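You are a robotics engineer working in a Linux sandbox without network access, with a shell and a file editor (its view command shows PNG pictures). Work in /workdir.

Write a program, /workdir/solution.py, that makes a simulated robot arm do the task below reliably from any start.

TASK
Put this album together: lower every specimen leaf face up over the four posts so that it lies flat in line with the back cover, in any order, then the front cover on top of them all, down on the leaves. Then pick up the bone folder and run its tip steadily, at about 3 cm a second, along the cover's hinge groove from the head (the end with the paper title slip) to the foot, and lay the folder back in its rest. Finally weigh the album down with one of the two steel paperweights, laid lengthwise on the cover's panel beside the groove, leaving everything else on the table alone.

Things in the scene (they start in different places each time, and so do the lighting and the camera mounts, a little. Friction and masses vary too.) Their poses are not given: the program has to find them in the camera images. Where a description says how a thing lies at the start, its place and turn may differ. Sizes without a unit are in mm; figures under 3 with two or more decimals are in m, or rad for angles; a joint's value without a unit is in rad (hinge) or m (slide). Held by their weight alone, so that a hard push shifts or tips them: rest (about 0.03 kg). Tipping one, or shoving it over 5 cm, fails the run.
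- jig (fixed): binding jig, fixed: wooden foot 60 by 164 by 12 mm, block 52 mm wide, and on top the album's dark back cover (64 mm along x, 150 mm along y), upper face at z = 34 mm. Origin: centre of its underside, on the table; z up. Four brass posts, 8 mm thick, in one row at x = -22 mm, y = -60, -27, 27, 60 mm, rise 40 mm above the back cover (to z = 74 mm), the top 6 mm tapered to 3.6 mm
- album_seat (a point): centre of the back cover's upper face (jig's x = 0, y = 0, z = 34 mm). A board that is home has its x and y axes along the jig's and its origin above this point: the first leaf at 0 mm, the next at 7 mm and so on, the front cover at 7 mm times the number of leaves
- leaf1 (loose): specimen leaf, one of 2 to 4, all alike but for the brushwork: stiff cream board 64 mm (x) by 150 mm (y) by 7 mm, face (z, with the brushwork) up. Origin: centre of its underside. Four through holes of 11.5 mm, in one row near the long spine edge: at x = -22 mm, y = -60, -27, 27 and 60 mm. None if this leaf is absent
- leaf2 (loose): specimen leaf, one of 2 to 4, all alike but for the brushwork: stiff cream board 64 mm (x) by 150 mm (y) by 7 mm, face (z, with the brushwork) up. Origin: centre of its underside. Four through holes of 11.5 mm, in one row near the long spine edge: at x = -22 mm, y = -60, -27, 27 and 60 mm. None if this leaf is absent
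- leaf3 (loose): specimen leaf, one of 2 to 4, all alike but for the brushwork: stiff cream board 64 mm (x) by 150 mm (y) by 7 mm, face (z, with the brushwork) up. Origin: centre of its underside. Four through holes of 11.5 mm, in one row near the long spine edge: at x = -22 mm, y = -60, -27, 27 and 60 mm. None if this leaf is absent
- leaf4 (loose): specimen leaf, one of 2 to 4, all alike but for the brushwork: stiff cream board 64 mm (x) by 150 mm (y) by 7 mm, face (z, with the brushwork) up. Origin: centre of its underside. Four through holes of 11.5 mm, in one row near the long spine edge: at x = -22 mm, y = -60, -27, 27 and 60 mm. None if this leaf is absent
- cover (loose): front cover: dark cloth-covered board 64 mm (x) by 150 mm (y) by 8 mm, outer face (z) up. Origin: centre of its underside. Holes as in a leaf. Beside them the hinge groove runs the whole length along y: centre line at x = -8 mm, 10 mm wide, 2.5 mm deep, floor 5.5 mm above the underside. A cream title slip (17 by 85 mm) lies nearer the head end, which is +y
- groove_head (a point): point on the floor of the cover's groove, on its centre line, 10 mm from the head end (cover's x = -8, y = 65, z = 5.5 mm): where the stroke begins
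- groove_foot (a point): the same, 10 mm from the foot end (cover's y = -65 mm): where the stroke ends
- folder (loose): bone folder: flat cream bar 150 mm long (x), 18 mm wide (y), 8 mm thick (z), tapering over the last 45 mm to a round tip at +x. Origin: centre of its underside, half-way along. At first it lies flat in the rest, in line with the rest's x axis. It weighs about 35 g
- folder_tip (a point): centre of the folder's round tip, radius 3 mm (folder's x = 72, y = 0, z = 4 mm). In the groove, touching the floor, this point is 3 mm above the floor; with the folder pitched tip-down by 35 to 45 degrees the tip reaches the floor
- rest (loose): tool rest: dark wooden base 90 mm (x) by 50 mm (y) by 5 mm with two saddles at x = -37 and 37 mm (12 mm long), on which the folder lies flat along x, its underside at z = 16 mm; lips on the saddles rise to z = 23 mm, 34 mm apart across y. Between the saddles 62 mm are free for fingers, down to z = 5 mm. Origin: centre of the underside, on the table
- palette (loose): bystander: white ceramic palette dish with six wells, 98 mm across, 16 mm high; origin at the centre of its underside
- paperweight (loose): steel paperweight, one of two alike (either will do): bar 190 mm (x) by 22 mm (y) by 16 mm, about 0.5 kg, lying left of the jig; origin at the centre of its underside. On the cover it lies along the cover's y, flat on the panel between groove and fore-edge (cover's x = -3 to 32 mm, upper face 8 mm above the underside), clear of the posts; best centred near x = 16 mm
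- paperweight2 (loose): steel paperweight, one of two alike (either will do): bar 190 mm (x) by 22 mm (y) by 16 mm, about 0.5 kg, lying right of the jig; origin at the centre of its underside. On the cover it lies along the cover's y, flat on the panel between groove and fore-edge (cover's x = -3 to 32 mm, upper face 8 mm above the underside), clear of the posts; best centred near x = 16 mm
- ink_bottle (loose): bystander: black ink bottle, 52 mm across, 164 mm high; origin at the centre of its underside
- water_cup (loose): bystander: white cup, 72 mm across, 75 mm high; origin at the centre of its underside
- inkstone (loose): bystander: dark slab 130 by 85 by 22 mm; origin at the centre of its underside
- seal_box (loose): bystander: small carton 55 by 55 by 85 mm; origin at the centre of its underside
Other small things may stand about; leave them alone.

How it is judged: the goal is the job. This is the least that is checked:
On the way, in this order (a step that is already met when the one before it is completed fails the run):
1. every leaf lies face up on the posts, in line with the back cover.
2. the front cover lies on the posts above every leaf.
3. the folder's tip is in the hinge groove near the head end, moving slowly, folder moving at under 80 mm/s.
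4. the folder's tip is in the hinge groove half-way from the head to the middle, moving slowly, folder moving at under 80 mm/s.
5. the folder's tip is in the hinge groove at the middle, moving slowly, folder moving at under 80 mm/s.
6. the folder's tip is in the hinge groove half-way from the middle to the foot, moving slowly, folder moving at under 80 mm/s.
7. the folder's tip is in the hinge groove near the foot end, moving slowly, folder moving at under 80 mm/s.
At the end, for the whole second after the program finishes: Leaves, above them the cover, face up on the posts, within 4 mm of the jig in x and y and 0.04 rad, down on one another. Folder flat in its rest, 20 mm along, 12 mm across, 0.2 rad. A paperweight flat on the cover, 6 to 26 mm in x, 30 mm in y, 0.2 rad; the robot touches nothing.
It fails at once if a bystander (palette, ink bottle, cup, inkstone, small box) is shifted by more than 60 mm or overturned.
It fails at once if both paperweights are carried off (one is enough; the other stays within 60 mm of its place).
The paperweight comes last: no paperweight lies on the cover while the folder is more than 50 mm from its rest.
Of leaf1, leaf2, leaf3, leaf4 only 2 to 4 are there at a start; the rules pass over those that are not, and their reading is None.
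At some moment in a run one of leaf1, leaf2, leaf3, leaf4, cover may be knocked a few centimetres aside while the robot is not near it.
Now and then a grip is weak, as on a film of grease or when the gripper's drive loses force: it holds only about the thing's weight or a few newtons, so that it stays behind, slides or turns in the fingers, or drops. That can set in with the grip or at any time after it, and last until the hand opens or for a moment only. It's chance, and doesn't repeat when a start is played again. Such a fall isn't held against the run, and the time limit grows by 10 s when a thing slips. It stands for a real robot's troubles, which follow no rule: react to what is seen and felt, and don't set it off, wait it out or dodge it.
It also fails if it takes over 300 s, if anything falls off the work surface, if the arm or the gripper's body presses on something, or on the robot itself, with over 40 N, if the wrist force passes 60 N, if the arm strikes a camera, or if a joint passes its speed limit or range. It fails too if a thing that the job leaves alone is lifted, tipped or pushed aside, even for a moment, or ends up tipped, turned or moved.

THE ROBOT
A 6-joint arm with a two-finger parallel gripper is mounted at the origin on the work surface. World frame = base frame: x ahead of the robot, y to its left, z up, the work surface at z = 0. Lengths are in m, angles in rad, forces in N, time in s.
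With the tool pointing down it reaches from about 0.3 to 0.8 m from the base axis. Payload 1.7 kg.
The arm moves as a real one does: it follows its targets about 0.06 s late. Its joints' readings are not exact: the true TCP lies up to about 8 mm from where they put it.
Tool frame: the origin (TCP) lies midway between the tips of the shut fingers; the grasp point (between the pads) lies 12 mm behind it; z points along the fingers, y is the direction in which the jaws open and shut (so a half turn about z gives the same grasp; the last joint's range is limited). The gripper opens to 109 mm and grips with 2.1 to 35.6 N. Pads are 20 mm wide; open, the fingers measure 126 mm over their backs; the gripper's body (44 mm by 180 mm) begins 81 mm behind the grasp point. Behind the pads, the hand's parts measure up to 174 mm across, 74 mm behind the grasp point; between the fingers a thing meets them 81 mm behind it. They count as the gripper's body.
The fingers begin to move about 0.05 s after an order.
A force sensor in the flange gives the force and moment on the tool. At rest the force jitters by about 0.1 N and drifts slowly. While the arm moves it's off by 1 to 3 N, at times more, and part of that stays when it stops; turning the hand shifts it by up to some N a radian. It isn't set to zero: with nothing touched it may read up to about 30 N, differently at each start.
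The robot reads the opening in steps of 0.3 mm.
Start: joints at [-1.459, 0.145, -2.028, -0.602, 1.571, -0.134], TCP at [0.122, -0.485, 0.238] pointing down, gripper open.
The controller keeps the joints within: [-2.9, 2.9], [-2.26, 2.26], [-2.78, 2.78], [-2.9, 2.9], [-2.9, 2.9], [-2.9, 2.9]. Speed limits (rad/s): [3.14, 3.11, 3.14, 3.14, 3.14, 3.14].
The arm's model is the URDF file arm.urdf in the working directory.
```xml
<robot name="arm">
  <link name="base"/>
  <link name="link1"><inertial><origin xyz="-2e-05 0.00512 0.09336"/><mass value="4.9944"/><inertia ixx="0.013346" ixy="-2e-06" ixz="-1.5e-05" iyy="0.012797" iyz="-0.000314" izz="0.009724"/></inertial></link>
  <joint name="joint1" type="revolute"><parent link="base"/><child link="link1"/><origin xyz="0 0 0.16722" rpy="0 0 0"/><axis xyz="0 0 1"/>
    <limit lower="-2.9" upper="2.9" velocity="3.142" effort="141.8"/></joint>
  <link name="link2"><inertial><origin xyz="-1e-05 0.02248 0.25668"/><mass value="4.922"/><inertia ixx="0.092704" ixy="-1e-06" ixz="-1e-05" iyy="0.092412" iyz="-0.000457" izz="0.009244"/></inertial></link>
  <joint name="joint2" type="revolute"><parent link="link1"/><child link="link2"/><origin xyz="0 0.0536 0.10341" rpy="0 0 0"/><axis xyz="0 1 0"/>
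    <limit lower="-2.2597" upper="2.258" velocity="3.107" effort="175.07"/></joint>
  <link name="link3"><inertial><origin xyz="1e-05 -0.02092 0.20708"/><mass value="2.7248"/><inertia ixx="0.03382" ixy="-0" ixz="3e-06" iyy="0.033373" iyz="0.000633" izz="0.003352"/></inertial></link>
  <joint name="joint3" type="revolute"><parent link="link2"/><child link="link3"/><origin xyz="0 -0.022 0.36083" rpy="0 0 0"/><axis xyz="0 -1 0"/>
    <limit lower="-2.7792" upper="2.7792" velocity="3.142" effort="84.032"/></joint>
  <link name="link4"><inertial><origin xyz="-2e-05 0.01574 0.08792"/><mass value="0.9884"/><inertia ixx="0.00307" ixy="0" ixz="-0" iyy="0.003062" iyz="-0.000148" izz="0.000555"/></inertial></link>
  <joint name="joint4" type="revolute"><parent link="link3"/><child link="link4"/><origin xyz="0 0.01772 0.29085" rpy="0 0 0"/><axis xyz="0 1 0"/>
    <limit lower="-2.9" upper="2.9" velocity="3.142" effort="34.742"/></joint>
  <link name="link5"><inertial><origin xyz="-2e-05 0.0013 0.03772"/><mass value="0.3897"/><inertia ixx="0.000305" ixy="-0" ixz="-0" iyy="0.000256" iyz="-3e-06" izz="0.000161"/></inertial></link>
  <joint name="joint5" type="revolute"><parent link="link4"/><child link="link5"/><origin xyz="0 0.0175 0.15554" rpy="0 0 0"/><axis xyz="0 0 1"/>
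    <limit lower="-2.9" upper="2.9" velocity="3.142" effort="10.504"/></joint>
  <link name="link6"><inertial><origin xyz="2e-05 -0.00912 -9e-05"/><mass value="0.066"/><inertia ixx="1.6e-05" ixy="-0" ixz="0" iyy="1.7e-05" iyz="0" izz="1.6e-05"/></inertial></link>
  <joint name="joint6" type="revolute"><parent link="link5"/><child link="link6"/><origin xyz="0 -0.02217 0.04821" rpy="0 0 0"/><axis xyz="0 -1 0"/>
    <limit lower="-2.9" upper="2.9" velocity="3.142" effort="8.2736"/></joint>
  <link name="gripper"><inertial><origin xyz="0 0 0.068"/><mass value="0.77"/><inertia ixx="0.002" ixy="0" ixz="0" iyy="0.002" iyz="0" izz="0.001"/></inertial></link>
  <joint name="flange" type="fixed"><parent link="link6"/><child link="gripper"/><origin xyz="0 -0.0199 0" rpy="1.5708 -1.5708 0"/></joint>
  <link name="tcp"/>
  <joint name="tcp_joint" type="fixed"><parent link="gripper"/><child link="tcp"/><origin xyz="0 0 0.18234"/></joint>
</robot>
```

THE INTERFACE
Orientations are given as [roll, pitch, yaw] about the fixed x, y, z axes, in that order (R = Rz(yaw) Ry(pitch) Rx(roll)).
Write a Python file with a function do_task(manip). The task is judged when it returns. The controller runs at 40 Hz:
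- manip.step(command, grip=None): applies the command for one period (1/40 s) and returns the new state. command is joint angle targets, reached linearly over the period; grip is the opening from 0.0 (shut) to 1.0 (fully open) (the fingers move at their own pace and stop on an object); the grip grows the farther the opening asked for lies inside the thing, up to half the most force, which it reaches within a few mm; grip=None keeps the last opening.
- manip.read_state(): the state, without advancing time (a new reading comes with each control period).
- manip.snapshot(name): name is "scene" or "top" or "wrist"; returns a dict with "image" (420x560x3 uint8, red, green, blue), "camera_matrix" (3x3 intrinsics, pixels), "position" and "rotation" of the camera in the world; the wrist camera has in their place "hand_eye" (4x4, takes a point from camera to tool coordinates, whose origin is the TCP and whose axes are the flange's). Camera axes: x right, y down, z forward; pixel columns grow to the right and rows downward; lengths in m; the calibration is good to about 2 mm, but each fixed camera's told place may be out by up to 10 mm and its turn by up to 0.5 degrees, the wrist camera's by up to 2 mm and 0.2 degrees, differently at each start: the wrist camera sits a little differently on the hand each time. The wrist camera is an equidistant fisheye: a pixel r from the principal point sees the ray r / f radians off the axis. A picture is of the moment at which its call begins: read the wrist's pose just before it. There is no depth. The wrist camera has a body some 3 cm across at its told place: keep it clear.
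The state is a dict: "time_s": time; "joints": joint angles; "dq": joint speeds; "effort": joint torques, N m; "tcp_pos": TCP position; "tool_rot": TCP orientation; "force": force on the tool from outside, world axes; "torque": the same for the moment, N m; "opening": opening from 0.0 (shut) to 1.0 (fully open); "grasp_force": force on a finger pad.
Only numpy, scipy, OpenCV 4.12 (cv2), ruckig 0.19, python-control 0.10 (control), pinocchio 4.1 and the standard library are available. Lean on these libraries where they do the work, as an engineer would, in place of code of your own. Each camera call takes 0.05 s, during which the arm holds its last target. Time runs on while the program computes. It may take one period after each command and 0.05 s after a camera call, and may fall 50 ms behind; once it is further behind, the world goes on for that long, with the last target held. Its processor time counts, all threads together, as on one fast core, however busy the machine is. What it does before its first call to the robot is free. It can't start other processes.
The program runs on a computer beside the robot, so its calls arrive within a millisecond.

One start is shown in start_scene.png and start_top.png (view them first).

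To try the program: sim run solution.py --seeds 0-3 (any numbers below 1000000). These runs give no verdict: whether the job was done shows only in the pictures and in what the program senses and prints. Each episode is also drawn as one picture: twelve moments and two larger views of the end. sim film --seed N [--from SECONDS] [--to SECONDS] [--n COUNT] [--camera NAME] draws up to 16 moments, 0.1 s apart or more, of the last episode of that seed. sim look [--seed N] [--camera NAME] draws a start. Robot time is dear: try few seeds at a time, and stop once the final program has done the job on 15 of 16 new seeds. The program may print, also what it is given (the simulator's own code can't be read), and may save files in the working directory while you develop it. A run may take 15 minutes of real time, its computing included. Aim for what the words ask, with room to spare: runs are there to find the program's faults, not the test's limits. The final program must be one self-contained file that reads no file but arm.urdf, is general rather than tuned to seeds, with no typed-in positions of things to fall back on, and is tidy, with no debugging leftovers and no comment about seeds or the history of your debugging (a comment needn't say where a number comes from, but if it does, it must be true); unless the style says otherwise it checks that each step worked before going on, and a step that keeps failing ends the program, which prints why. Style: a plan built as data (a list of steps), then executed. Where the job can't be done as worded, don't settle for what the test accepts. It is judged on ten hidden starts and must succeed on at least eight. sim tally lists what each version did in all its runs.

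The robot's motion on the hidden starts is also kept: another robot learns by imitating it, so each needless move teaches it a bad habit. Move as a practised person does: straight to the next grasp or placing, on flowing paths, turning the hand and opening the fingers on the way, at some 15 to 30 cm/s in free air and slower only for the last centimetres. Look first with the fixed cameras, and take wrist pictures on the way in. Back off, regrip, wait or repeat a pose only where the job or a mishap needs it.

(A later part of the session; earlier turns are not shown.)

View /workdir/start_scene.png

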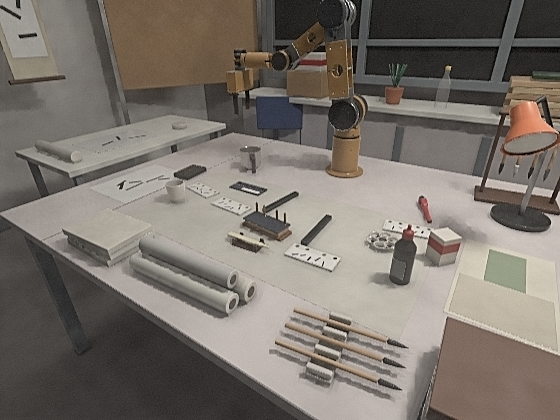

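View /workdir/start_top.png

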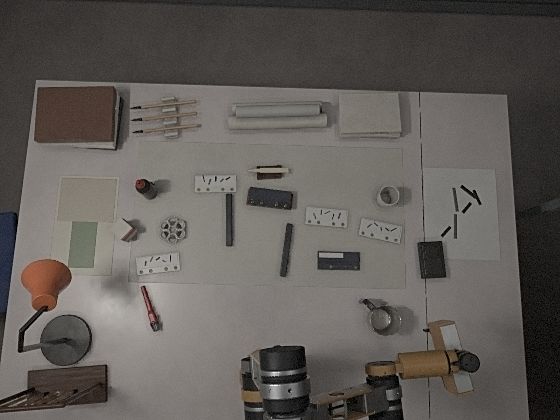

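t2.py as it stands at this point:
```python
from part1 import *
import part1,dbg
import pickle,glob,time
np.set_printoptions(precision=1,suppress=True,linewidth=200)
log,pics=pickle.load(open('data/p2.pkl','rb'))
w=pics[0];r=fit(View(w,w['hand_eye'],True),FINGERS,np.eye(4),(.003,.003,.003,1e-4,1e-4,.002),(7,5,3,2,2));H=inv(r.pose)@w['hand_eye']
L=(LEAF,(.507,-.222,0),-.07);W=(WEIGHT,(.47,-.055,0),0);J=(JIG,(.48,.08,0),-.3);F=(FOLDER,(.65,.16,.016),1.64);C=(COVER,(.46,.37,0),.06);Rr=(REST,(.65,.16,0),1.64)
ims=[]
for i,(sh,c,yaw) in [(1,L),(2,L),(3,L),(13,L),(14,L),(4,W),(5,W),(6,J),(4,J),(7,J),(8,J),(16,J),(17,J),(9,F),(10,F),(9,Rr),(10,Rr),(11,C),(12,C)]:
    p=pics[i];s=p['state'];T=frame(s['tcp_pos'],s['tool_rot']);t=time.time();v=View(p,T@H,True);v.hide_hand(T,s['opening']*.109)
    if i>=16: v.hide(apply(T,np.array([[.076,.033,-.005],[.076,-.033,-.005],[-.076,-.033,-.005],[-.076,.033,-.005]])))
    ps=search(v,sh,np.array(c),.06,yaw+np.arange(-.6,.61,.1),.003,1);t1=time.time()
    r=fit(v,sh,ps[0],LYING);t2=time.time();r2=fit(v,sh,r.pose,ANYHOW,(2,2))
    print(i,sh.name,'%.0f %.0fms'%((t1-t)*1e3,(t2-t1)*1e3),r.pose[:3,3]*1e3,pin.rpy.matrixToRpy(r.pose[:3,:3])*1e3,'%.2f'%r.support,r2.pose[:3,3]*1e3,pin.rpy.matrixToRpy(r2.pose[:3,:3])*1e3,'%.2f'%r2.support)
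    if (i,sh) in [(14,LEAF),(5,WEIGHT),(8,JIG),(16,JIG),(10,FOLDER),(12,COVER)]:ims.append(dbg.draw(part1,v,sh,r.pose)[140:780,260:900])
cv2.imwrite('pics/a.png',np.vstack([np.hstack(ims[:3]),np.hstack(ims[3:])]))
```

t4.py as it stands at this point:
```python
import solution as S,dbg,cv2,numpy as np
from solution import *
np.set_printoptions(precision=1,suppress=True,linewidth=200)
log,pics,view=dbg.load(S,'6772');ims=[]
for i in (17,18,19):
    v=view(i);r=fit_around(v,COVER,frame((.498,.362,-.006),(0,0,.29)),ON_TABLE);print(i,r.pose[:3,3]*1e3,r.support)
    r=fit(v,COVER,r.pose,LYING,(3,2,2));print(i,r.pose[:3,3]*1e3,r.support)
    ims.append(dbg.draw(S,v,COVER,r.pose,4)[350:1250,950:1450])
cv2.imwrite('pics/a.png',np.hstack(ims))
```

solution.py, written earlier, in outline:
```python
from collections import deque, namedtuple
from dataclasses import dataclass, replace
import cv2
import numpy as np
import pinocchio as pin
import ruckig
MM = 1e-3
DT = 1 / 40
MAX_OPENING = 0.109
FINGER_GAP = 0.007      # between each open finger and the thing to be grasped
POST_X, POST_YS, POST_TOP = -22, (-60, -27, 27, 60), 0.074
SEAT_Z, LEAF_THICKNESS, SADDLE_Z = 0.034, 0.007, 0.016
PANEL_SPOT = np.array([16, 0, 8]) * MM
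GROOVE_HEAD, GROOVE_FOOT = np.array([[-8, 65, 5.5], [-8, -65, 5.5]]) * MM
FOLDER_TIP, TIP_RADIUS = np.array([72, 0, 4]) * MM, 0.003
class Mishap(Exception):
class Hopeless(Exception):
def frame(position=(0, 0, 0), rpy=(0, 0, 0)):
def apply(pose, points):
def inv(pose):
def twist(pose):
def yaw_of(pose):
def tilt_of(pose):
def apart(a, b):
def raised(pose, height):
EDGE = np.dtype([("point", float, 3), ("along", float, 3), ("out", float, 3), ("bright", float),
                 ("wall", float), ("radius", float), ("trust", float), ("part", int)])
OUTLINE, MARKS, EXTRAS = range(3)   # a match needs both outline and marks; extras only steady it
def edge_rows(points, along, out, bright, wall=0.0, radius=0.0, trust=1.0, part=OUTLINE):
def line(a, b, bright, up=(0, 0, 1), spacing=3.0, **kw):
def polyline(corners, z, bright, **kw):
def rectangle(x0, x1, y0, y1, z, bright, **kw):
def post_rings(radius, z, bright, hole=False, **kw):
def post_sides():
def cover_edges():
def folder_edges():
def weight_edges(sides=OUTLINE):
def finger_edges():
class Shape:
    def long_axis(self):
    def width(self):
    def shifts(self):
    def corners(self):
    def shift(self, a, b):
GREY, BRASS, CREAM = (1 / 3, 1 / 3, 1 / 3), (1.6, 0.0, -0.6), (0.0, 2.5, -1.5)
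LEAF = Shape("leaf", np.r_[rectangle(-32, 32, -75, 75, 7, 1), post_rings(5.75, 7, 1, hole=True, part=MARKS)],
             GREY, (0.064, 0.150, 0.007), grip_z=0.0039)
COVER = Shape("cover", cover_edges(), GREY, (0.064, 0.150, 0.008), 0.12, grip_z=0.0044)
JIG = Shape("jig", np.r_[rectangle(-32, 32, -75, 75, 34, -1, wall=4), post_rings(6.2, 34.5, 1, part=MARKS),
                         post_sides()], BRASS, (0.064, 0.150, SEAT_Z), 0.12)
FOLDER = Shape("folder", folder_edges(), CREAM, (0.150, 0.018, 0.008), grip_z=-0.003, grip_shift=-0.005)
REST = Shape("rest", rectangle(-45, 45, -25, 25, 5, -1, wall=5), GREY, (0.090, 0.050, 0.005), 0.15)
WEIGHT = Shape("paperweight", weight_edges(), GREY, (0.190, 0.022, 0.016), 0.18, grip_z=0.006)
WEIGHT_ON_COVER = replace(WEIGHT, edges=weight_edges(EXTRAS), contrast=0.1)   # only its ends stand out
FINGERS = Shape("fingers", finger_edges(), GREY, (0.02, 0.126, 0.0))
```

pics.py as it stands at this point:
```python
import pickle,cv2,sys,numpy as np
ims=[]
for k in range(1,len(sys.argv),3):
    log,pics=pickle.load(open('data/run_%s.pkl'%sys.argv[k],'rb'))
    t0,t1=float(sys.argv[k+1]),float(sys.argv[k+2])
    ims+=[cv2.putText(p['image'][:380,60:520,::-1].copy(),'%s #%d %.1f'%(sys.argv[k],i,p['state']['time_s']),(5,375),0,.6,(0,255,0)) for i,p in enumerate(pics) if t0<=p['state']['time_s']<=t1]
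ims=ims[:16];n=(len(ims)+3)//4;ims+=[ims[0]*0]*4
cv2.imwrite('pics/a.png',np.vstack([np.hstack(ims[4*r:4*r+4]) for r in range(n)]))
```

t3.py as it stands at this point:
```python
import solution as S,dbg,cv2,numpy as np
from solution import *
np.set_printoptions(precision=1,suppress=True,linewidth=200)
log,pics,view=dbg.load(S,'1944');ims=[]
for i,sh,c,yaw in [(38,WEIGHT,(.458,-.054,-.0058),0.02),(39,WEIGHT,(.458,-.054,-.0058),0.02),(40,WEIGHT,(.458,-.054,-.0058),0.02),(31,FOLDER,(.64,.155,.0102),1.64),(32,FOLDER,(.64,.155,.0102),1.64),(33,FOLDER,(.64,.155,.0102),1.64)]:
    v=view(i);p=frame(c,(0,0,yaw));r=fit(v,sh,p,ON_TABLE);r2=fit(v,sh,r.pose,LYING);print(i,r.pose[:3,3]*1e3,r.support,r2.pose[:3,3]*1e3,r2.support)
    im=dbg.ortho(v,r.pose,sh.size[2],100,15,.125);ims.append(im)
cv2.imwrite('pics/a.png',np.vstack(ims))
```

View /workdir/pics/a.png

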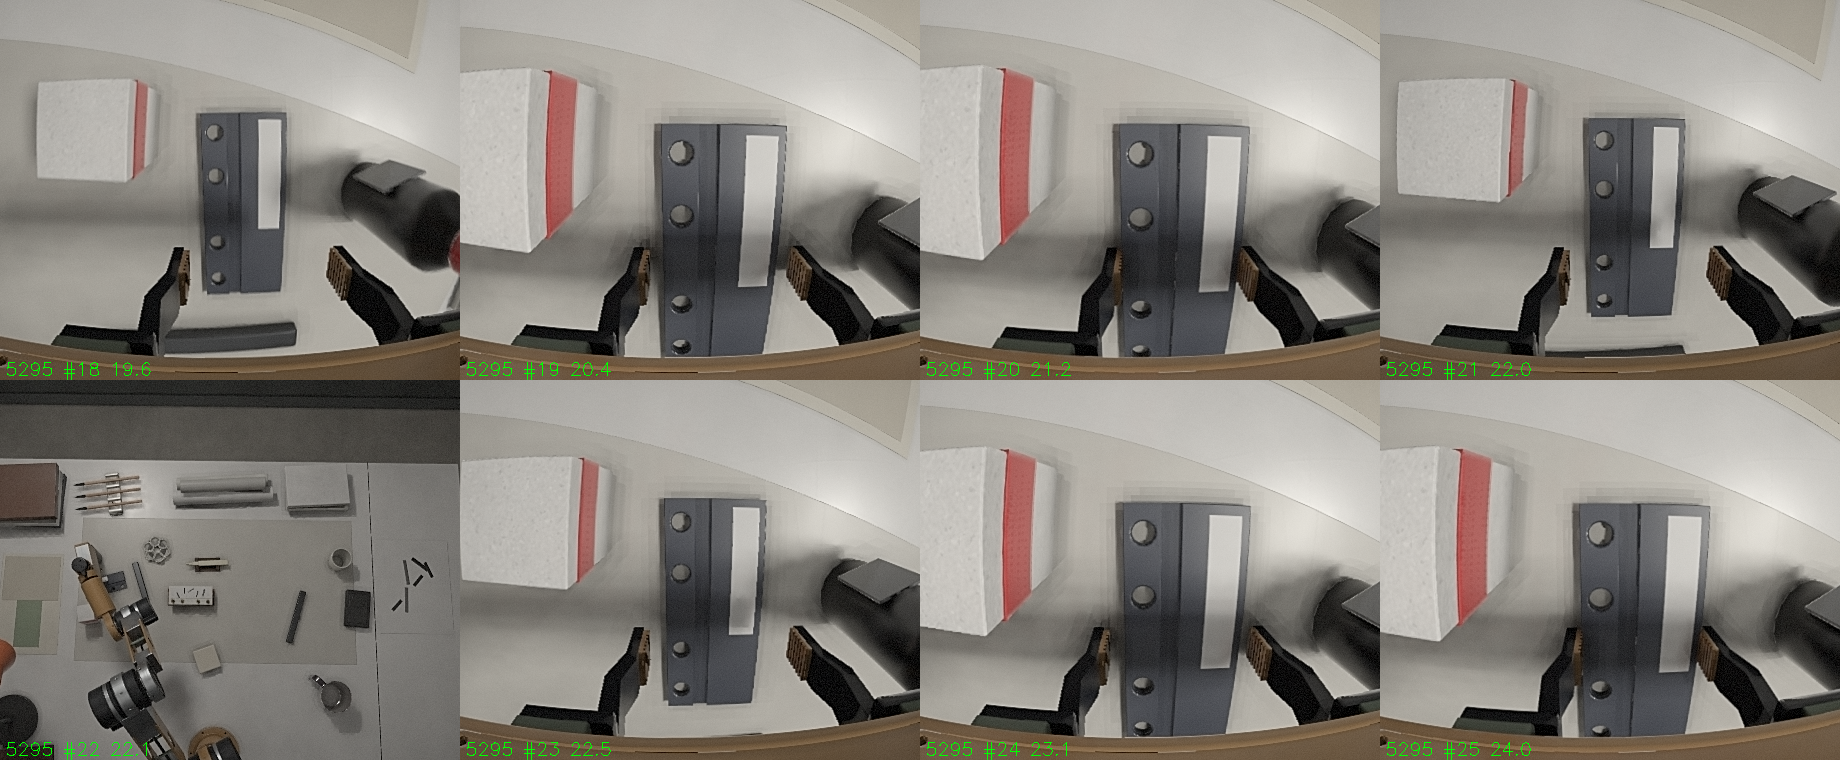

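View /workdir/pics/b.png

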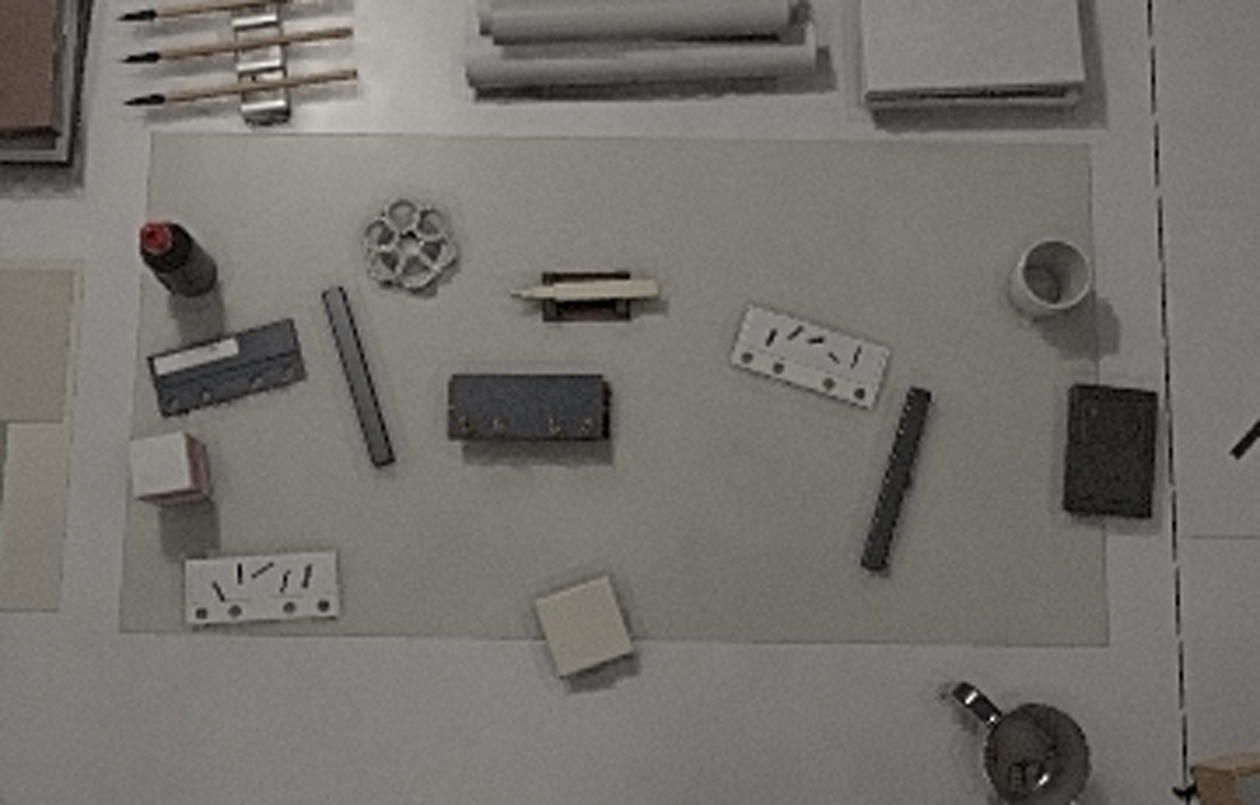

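```bash
cd /workdir && cat > replay.py <<'E'
import pickle,sys,numpy as np
import solution_prints as S
np.set_printoptions(suppress=True,precision=4,linewidth=200)
class Replay:
    def __init__(s,tag):s.log,s.pics=pickle.load(open('data/run_%s.pkl'%tag,'rb'));s.i=s.j=0
    def read_state(s):return s.pics[s.j]['state']
    def step(s,q,g=None):s.i+=1;return s.log[s.i-1]
    def snapshot(s,n):s.j+=1;assert s.pics[s.j-1]['name']==n;return s.pics[s.j-1]
if __name__=='__main__':S.do_task(Replay(sys.argv[1]))
E
python3 replay.py 8888 | sed -n '/33.0 s/,/51.9 s/p'
cat > t2.py <<'E'
import solution as S,numpy as np,glob,pickle
np.set_printoptions(suppress=True,precision=3,linewidth=200)
for f in sorted(glob.glob('data/run_*.pkl')):
    log,pics=pickle.load(open(f,'rb'))
    p=[q for q in pics if q['name']=='top'][0];v=S.View(p,S.frame(p['position'],p['rotation']),False)
    b=S.find_bottles(v)
    fits=[x for x in S.survey(v,S.LEAF,0,7) if x.support>.65]+S.survey(v,S.COVER,0,4)[:1]
    rel=[S.apply(S.inv(x.pose),q)[:2] for x in fits for q in b]
    print(f[-8:-4],b,min(rel,key=np.linalg.norm) if rel else None)
E
python3 t2.py
```

```text
 33.0 s  crease the hinge
   look folder 0.92 [ 1.   1.  -0.9  0.  -0.   0. ] 0.082
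   inhand 0.47 [-0.6  0.   0.   0.   0.   0. ] 0.0178 17.8
         it slipped from the fingers
 36.1 s  crease the hinge
   stayed 0.89 [ 0.4 -1.7  0.   0.  -0.   3.6]
   look folder 0.89 [ 1.6 -0.1 -0.   0.   0.   0.3] 0.049
   inhand 0.81 [ 0.1  0.  -0.  -0.  -0.   0. ] 0.0178 17.8
   hold folder 0.0
   slip? 0.83 [  -3.6    0.1    0.4   -0.1 -214.2    0.9]
         the folder has shifted in the fingers
 40.0 s  crease the hinge
   hold folder 0.0
   slip? 0.83 [  2.8  -0.1  -0.8   0.1 214.7  -0.8]
   rest 0.89 [ 5.3 -1.2 -0.9  0.  -0.  34.7]
   set down True 0.0013
   folder 0.53 [ 0.8 -0.1 -0.  -0.  -1.2 -6.8]
   look folder 0.92 [ 3.7  0.3 -1.2  1.8  0.4  5.8] 0.051
   inhand 0.69 [-0.2  0.   0.   0.  -0.  -0. ] 0.0178 17.8
   hold folder 0.95
   cover 0.92 [ 1.9 -3.7  0.4  0.4  0.  -3.4]
   groove -0.0014
   sunk 0.0008 -0.18773889218345505 2.041396848306123
   hold folder 0.18
   slip? 0.59 [ -0.3   0.1  -0.4  -0.  -64.4   0.5]
 51.9 s  put the folder back
0474 [array([0.245, 0.722, 0.16 ])] [-0.112  0.333]
1694 [array([0.625, 0.45 , 0.16 ]), array([0.266, 0.722, 0.16 ])] [0.208 0.082]
1944 [array([0.658, 0.441, 0.16 ]), array([0.336, 0.727, 0.16 ]), array([0.245, 0.724, 0.16 ])] [0.102 0.119]
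2415 [array([0.663, 0.483, 0.16 ])] [0.091 0.063]
2537 [array([0.618, 0.47 , 0.16 ])] [-0.014  0.156]
2959 [array([0.639, 0.419, 0.16 ]), array([0.318, 0.658, 0.16 ])] [0.183 0.192]
2986 [array([0.611, 0.471, 0.16 ]), array([0.318, 0.679, 0.16 ]), array([0.279, 0.713, 0.16 ])] [-0.01   0.189]
3678 [array([0.656, 0.413, 0.16 ])] [0.127 0.014]
3821 [array([0.205, 0.366, 0.16 ])] [-0.321 -0.017]
3860 [array([0.596, 0.415, 0.16 ])] [ 0.104 -0.059]
4320 [] None
5295 [array([0.677, 0.444, 0.16 ])] [0.099 0.006]
5297 [array([0.616, 0.482, 0.16 ])] [0.064 0.12 ]
5319 [array([0.617, 0.449, 0.16 ])] [0.099 0.038]
5361 [array([0.316, 0.775, 0.16 ]), array([0.305, 0.753, 0.16 ])] [-0.052  0.414]
5803 [array([0.653, 0.405, 0.16 ])] [-0.032  0.176]
6092 [array([0.571, 0.445, 0.16 ]), array([0.209, 0.701, 0.16 ])] [ 0.163 -0.028]
6176 [array([0.621, 0.471, 0.16 ])] [0.013 0.178]
6427 [array([0.624, 0.44 , 0.16 ])] [0.091 0.117]
6653 [array([0.305, 0.714, 0.16 ])] [-0.02   0.348]
6772 [array([0.652, 0.435, 0.16 ]), array([0.341, 0.669, 0.16 ]), array([0.299, 0.678, 0.16 ])] [0.15  0.027]
6827 [array([0.632, 0.4  , 0.16 ]), array([0.235, 0.693, 0.16 ])] [0.023 0.189]
7165 [array([0.651, 0.425, 0.16 ])] [0.13  0.078]
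7265 [array([0.638, 0.475, 0.16 ]), array([0.309, 0.694, 0.16 ])] [0.026 0.137]
7413 [array([0.591, 0.409, 0.16 ])] [-0.025  0.238]
7715 [array([0.633, 0.396, 0.16 ])] [0.028 0.164]
7921 [array([0.642, 0.391, 0.16 ]), array([0.189, 0.351, 0.16 ])] [0.171 0.017]
7942 [array([0.653, 0.375, 0.16 ])] [ 0.145 -0.006]
8888 [array([0.598, 0.404, 0.16 ]), array([0.317, 0.731, 0.16 ]), array([0.299, 0.729, 0.16 ])] [0.089 0.03 ]
9282 [array([0.601, 0.427, 0.16 ]), array([0.21 , 0.699, 0.16 ])] [0.175 0.132]
9527 [] None
```

```bash
cd /workdir && cat > t3.py <<'E'
import solution as S,numpy as np,pickle,cv2
ims=[]
for t in '0474 3821 4320 5361 6653 9527 5295 8888'.split():
    log,pics=pickle.load(open('data/run_%s.pkl'%t,'rb'))
    p=[q for q in pics if q['name']=='top'][0]
    ims.append(cv2.putText(cv2.resize(p['image'][130:260,110:230,::-1],None,fx=3.6,fy=3.6,interpolation=cv2.INTER_CUBIC),t,(5,20),0,.6,(0,255,0)))
cv2.imwrite('pics/a.png',np.vstack([np.hstack(ims[:4]),np.hstack(ims[4:])]))
E
python3 t3.py
```

View /workdir/pics/a.png

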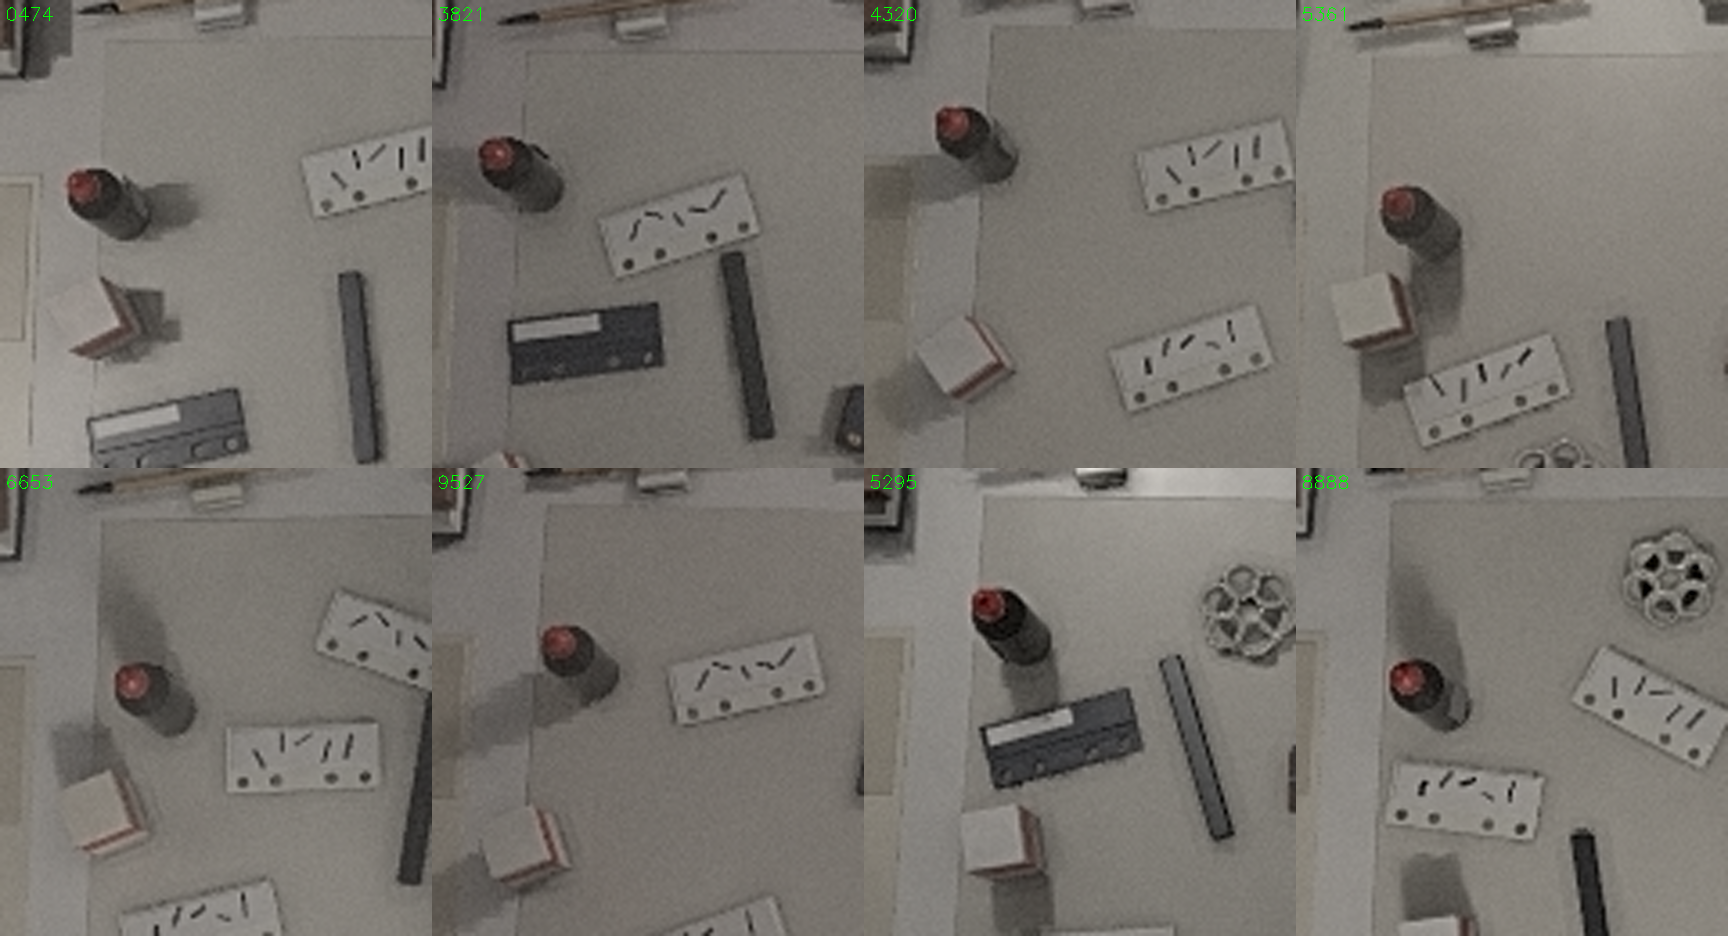

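```bash
cd /workdir && cat > t4.py <<'E'
import solution as S,numpy as np,glob,pickle,cv2,time
from solution import *
np.set_printoptions(suppress=True,precision=3,linewidth=200)
def fb(view):
    grid = np.stack(np.broadcast_arrays(*np.meshgrid(np.arange(0.2, 0.85, 0.003), np.arange(-0.6, 0.6, 0.003)), 0), -1)
    def shade(height, channel):
        return view.sample(view.project(grid + (0, 0, height)), channel)[0]
    red = shade(0.16, (1, -1, 0))
    cap = cv2.GaussianBlur(red, (0, 0), 2) - cv2.GaussianBlur(red, (0, 0), 6)
    body = cv2.GaussianBlur(shade(0.08, (0, 1, 0)), (0, 0), 2)
    sc = cap / (body + 10);out=[]
    for k in range(2):
        r,c=np.unravel_index(sc.argmax(),sc.shape);out.append((grid[r,c,:2],round(float(sc[r,c]),3)));sc[max(r-12,0):r+12,max(c-12,0):c+12]=0
    return out
for f in sorted(glob.glob('data/run_*.pkl')):
    log,pics=pickle.load(open(f,'rb'))
    p=[q for q in pics if q['name']=='top'][0];v=S.View(p,S.frame(p['position'],p['rotation']),False)
    t=time.time();o=fb(v);t=time.time()-t
    print(f[-8:-4],o,S.find_bottles(v)[:1],round(t,3))
E
python3 t4.py
```

```text
0474 [(array([0.641, 0.468]), 0.396), (array([0.2  , 0.366]), 0.148)] [array([0.245, 0.722, 0.16 ])] 0.016
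1694 [(array([0.623, 0.45 ]), 0.445), (array([0.2  , 0.357]), 0.146)] [array([0.625, 0.45 , 0.16 ])] 0.011
1944 [(array([0.659, 0.441]), 0.656), (array([0.2  , 0.363]), 0.269)] [array([0.658, 0.441, 0.16 ])] 0.008
2415 [(array([0.665, 0.486]), 0.823), (array([0.2  , 0.354]), 0.158)] [array([0.663, 0.483, 0.16 ])] 0.009
2537 [(array([0.62 , 0.471]), 0.547), (array([0.257, 0.387]), 0.14)] [array([0.618, 0.47 , 0.16 ])] 0.009
2959 [(array([0.638, 0.417]), 0.58), (array([0.473, 0.435]), 0.06)] [array([0.639, 0.419, 0.16 ])] 0.008
2986 [(array([0.611, 0.471]), 0.549), (array([0.2  , 0.369]), 0.175)] [array([0.611, 0.471, 0.16 ])] 0.008
3678 [(array([0.656, 0.414]), 0.598), (array([0.2  , 0.363]), 0.198)] [array([0.656, 0.413, 0.16 ])] 0.008
3821 [(array([0.674, 0.474]), 0.351), (array([0.2  , 0.366]), 0.156)] [array([0.205, 0.366, 0.16 ])] 0.009
3860 [(array([0.599, 0.414]), 0.741), (array([0.2  , 0.369]), 0.174)] [array([0.596, 0.415, 0.16 ])] 0.01
4320 [(array([0.671, 0.48 ]), 0.38), (array([0.2  , 0.369]), 0.129)] [] 0.009
5295 [(array([0.677, 0.447]), 0.829), (array([ 0.2  , -0.531]), 0.052)] [array([0.677, 0.444, 0.16 ])] 0.01
5297 [(array([0.614, 0.483]), 0.403), (array([0.2  , 0.378]), 0.102)] [array([0.616, 0.482, 0.16 ])] 0.009
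5319 [(array([0.62, 0.45]), 0.809), (array([0.2  , 0.357]), 0.179)] [array([0.617, 0.449, 0.16 ])] 0.009
5361 [(array([0.647, 0.429]), 0.284), (array([0.2  , 0.372]), 0.155)] [array([0.316, 0.775, 0.16 ])] 0.009
5803 [(array([0.65 , 0.405]), 0.499), (array([0.2  , 0.363]), 0.164)] [array([0.653, 0.405, 0.16 ])] 0.009
6092 [(array([0.569, 0.447]), 0.646), (array([0.2  , 0.366]), 0.18)] [array([0.571, 0.445, 0.16 ])] 0.009
6176 [(array([0.62 , 0.471]), 0.638), (array([0.479, 0.438]), 0.056)] [array([0.621, 0.471, 0.16 ])] 0.011
6427 [(array([0.626, 0.441]), 0.723), (array([0.776, 0.54 ]), 0.048)] [array([0.624, 0.44 , 0.16 ])] 0.009
6653 [(array([0.617, 0.411]), 0.306), (array([0.2  , 0.363]), 0.109)] [array([0.305, 0.714, 0.16 ])] 0.009
6772 [(array([0.653, 0.438]), 0.6), (array([0.2  , 0.366]), 0.187)] [array([0.652, 0.435, 0.16 ])] 0.009
6827 [(array([0.629, 0.399]), 0.554), (array([0.2  , 0.357]), 0.195)] [array([0.632, 0.4  , 0.16 ])] 0.009
7165 [(array([0.65 , 0.426]), 0.569), (array([0.2  , 0.366]), 0.238)] [array([0.651, 0.425, 0.16 ])] 0.009
7265 [(array([0.638, 0.477]), 0.756), (array([0.2  , 0.381]), 0.153)] [array([0.638, 0.475, 0.16 ])] 0.009
7413 [(array([0.59 , 0.408]), 0.704), (array([0.503, 0.402]), 0.074)] [array([0.591, 0.409, 0.16 ])] 0.01
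7715 [(array([0.632, 0.399]), 0.645), (array([0.2  , 0.366]), 0.217)] [array([0.633, 0.396, 0.16 ])] 0.009
7921 [(array([0.644, 0.39 ]), 0.465), (array([0.2  , 0.357]), 0.127)] [array([0.642, 0.391, 0.16 ])] 0.009
7942 [(array([0.653, 0.375]), 0.632), (array([0.2  , 0.351]), 0.142)] [array([0.653, 0.375, 0.16 ])] 0.01
8888 [(array([0.596, 0.402]), 0.576), (array([0.2  , 0.345]), 0.166)] [array([0.598, 0.404, 0.16 ])] 0.009
9282 [(array([0.599, 0.426]), 0.405), (array([0.782, 0.546]), 0.042)] [array([0.601, 0.427, 0.16 ])] 0.009
9527 [(array([0.632, 0.414]), 0.37), (array([0.458, 0.414]), 0.052)] [] 0.008
```

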